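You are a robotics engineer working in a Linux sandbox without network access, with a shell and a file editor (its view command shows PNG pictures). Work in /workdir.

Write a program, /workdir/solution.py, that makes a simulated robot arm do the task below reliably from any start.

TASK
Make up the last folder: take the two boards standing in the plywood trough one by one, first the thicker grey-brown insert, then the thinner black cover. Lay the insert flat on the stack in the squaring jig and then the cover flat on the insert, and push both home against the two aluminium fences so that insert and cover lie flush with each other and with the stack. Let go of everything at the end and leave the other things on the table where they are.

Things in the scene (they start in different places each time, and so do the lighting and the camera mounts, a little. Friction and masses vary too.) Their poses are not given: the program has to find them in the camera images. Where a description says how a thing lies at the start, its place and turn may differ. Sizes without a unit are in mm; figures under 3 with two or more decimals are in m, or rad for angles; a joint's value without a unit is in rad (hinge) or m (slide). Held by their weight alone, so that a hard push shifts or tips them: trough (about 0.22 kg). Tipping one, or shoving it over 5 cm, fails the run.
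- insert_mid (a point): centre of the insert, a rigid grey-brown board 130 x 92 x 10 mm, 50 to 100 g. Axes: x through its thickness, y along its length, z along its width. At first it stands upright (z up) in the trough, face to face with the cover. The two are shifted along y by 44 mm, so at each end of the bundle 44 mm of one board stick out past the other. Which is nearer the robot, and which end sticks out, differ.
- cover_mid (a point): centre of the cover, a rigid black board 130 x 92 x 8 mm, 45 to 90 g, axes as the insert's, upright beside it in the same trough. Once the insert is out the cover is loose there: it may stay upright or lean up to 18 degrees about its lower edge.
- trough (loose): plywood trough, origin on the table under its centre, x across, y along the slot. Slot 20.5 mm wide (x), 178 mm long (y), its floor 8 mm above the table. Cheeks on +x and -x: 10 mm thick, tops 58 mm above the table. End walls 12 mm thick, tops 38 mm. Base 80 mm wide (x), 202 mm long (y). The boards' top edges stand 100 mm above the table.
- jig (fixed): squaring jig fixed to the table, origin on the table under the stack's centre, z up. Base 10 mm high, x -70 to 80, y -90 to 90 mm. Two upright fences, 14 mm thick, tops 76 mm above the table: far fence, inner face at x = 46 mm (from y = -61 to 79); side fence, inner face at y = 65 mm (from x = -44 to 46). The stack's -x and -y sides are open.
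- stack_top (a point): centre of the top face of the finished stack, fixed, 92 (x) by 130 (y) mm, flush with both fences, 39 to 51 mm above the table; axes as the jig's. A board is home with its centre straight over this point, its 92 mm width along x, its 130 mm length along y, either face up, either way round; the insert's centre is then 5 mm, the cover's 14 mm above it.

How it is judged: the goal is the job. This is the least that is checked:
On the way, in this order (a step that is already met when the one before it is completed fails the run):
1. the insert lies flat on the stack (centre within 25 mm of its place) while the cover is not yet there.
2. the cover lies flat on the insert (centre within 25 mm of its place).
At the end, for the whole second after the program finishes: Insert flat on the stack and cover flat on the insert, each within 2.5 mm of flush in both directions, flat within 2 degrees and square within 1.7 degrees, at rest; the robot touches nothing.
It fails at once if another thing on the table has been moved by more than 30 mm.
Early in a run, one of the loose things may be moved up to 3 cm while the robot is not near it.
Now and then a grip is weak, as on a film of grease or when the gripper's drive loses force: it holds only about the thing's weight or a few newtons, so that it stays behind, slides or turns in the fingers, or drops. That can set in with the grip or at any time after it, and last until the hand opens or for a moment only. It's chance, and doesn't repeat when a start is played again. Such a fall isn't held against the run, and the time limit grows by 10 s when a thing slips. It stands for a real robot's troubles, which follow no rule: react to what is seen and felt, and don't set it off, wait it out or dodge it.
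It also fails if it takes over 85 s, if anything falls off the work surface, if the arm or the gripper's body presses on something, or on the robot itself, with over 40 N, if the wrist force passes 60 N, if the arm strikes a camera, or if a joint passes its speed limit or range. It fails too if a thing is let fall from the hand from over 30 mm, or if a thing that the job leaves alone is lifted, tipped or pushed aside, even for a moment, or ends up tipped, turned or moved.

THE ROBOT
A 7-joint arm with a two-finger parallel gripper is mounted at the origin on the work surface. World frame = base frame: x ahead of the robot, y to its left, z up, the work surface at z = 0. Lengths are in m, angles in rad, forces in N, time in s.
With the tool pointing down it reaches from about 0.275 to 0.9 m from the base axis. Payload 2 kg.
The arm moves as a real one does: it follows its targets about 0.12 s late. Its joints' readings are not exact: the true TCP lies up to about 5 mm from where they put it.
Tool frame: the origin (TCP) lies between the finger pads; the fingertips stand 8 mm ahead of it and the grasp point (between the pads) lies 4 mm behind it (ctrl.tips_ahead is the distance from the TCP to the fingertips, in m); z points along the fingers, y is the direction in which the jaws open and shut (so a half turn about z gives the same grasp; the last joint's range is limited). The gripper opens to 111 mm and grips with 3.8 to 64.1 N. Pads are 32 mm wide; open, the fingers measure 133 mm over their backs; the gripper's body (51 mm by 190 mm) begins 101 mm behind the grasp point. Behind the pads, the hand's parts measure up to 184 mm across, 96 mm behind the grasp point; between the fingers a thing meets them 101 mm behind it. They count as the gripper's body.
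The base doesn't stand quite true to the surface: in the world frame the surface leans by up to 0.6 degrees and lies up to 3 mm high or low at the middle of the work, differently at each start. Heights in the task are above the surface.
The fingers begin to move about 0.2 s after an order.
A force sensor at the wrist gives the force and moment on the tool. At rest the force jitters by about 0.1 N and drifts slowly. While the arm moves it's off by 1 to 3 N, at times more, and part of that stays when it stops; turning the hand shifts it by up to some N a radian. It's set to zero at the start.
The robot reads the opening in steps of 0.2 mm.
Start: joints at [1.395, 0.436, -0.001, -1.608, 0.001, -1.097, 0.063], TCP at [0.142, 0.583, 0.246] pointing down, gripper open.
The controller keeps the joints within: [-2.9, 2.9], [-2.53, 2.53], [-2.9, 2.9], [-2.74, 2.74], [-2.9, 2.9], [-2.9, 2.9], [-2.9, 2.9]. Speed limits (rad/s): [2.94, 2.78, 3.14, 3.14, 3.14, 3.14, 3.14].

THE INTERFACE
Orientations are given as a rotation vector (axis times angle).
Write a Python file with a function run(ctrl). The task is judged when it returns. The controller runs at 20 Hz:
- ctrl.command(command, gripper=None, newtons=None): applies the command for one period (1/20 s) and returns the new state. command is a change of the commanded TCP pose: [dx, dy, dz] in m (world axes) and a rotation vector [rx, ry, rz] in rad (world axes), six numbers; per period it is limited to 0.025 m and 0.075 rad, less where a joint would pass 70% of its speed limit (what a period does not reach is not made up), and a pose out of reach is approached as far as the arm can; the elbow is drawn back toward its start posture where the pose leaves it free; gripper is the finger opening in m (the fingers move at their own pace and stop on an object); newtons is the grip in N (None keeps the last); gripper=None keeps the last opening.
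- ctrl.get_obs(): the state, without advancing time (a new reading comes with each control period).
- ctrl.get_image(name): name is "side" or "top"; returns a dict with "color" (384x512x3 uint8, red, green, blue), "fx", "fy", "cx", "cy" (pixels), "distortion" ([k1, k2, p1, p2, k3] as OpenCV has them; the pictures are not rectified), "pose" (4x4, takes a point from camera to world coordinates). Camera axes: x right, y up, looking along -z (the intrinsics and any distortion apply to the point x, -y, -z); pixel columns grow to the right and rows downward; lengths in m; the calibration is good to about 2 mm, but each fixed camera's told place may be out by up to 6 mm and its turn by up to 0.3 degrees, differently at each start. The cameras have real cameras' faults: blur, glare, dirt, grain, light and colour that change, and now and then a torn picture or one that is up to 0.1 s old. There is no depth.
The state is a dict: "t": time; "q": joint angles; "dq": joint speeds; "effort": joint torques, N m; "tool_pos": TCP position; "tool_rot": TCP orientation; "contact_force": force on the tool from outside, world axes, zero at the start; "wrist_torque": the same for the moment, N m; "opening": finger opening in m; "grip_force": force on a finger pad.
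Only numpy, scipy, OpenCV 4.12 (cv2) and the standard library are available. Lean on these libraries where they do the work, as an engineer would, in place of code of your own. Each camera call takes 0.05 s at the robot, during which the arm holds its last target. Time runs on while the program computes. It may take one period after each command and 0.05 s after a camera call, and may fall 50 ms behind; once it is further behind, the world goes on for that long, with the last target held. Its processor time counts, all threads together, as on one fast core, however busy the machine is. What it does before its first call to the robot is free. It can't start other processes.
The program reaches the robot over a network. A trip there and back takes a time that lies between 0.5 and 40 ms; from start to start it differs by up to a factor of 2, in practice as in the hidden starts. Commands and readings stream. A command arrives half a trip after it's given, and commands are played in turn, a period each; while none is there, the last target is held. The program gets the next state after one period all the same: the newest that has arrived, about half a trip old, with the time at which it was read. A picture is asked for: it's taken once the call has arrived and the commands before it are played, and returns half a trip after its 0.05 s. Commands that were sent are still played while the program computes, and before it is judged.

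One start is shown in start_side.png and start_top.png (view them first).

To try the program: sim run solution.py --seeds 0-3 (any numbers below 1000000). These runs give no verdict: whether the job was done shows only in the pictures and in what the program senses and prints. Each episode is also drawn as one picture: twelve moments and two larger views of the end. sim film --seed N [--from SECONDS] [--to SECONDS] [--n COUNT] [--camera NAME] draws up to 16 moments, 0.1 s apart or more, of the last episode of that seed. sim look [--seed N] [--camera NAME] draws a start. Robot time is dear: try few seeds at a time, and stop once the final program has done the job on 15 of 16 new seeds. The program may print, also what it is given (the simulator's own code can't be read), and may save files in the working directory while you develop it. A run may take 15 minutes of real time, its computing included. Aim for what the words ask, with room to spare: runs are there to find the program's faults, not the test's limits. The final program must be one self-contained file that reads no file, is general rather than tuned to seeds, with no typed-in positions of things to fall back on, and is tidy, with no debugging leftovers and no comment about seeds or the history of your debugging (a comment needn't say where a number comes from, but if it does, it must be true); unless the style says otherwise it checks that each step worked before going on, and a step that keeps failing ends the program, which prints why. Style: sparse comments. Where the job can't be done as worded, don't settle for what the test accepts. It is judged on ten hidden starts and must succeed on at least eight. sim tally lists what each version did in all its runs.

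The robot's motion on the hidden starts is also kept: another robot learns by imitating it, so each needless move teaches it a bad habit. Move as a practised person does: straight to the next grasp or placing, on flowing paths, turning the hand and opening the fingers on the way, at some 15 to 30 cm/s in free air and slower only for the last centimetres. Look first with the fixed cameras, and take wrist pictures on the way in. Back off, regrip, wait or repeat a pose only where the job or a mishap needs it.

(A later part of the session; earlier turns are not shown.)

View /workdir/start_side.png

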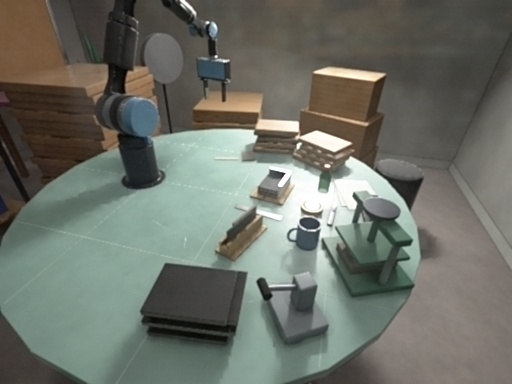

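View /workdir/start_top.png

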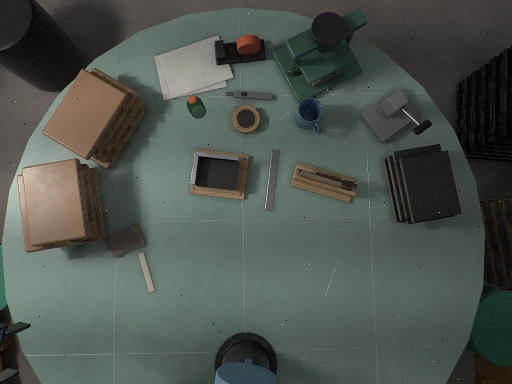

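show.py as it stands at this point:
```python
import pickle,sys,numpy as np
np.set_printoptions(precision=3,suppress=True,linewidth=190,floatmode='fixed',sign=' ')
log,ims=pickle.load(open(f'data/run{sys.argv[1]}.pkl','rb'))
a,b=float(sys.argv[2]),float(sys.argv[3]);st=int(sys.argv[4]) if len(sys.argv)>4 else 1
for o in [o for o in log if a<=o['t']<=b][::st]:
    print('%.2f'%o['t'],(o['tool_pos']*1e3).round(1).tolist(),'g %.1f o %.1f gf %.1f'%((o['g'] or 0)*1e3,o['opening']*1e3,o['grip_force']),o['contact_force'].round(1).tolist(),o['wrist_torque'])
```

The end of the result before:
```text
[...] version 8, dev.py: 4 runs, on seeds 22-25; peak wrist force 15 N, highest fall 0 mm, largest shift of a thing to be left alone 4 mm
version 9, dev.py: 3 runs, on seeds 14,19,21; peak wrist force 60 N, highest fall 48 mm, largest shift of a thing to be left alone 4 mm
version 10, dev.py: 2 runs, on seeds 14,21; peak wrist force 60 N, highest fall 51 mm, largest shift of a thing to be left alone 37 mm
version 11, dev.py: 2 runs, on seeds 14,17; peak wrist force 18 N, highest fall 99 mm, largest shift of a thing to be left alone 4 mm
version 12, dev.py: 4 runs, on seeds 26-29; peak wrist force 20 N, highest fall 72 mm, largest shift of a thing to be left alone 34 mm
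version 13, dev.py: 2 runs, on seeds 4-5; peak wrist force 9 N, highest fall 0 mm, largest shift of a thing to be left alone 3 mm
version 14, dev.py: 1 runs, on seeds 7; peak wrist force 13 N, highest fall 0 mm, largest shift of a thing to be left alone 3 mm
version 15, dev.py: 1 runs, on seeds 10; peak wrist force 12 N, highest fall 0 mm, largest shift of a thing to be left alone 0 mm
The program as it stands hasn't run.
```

```bash
cd /workdir && cat > cmp.py <<'E'
import pickle,sys,numpy as np,cv2
rows=[]
for s in sys.argv[1:]:
    log,ims=pickle.load(open(f'data/run{s}.pkl','rb'))
    tops=[i['color'] for n,i,o in ims if n=='top']
    a,b=tops[0],tops[-1]
    rows.append(np.hstack([a,b,cv2.absdiff(a,b).astype(int).__mul__(3).clip(0,255).astype(np.uint8)]))
cv2.imwrite('z.png',np.vstack(rows)[...,::-1])
E
python3 cmp.py 26 27 28 29; sim tally --help 2>&1 | head -20
```

View /workdir/z.png

```text
usage: sim tally [-h] [program]

positional arguments:
  program

options:
  -h, --help  show this help message and exit
Traceback (most recent call last):
  File "/workdir/cmp.py", line 4, in <module>
    log,ims=pickle.load(open(f'data/run{s}.pkl','rb'))
                        ~~~~^^^^^^^^^^^^^^^^^^^^^^^^^
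FileNotFoundError: [Errno 2] No such file or directory: 'data/run27.pkl'
```

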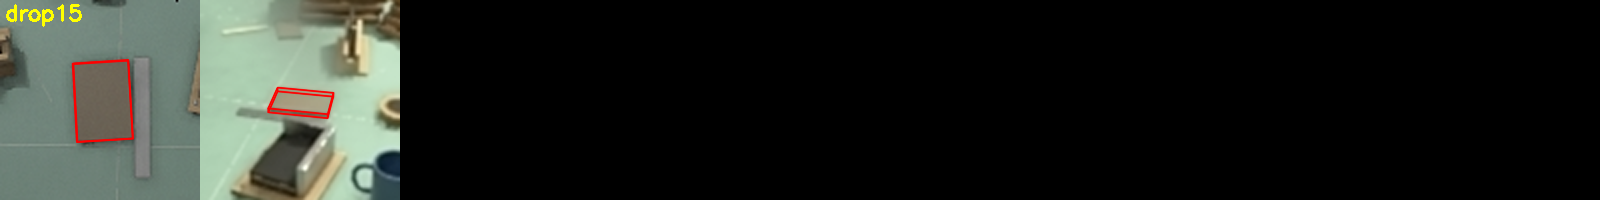

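```bash
cd /workdir && ls data | tr '\n' ' '; python3 cmp.py 26 28 29; ls pics | tail -50
```

View /workdir/z.png

```text
cdrop26.pkl cdrop28.pkl cdrop29.pkl drop13.pkl drop14.pkl drop15.pkl drop16.pkl drop17.pkl drop18.pkl drop19.pkl drop21.pkl drop21b.pkl probe1.pkl run1.pkl run10.pkl run11.pkl run12.pkl run13.pkl run14.pkl run15.pkl run16.pkl run17.pkl run18.pkl run19.pkl run2.pkl run21.pkl run22.pkl run23.pkl run24.pkl run25.pkl run26.pkl run28.pkl run29.pkl run3.pkl run4.pkl run5.pkl run7.pkl s1.pkl s10.pkl s11.pkl s12.pkl s13.pkl s14.pkl s15.pkl s16.pkl s17.pkl s18.pkl s19.pkl s2.pkl s20.pkl s21.pkl s22.pkl s23.pkl s24.pkl s25.pkl s26.pkl s27.pkl s28.pkl s29.pkl s3.pkl s30.pkl s4.pkl s5.pkl s6.pkl s7.pkl s8.pkl s9.pkl film_36_12.png
film_36_13.png
film_38_1.png
film_38_2.png
film_46_14.png
film_46_15.png
film_46_16.png
film_46_17.png
film_46_18.png
film_46_19.png
film_46_20.png
film_46_21.png
film_50_22.png
film_50_23.png
film_50_24.png
film_50_25.png
film_51_14.png
film_52_19.png
film_53_21.png
film_54_14.png
film_55_21.png
film_56_14.png
film_57_17.png
film_61_26.png
film_61_27.png
film_61_28.png
film_61_29.png
film_63_4.png
film_63_5.png
film_64_7.png
film_65_10.png
look_1.png
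look_10.png
look_11.png
look_12.png
look_13.png
look_14.png
look_15.png
look_16.png
look_2.png
look_3.png
look_4.png
look_5.png
look_6.png
look_7.png
look_8.png
look_9.png
part_0_3.png
part_1_11.png
part_2_20.png
```

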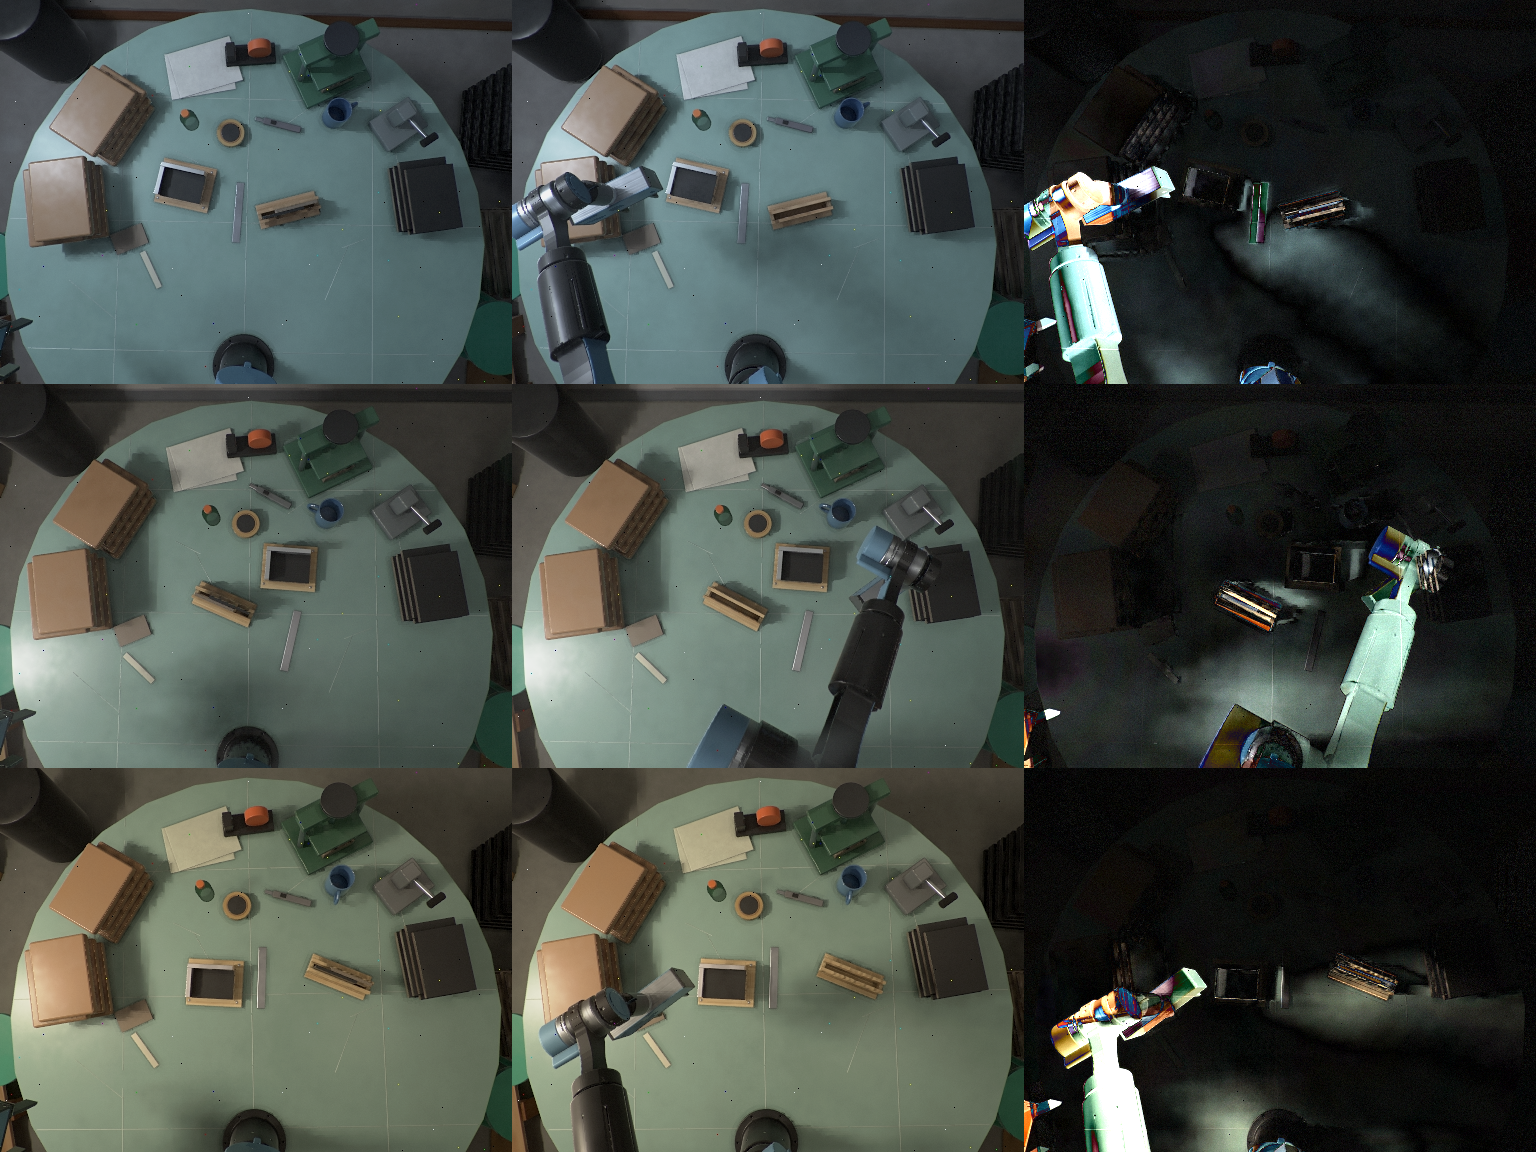

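```bash
cd /workdir && cat > cmp2.py <<'E'
import pickle,sys,numpy as np,cv2
log,ims=pickle.load(open(f'data/run{sys.argv[1]}.pkl','rb'))
t=[]
for n,i,o in ims:
    if n=='top':
        c=cv2.resize(i['color'][130:280,140:340],None,fx=2,fy=2)[...,::-1].copy()
        cv2.putText(c,'%.1f'%o['t'],(5,25),0,0.8,(0,255,255),2);t.append(c)
cv2.imwrite('z.png',np.hstack(t))
E
python3 cmp2.py 26
```

View /workdir/z.png

View /workdir/pics/film_61_26.png

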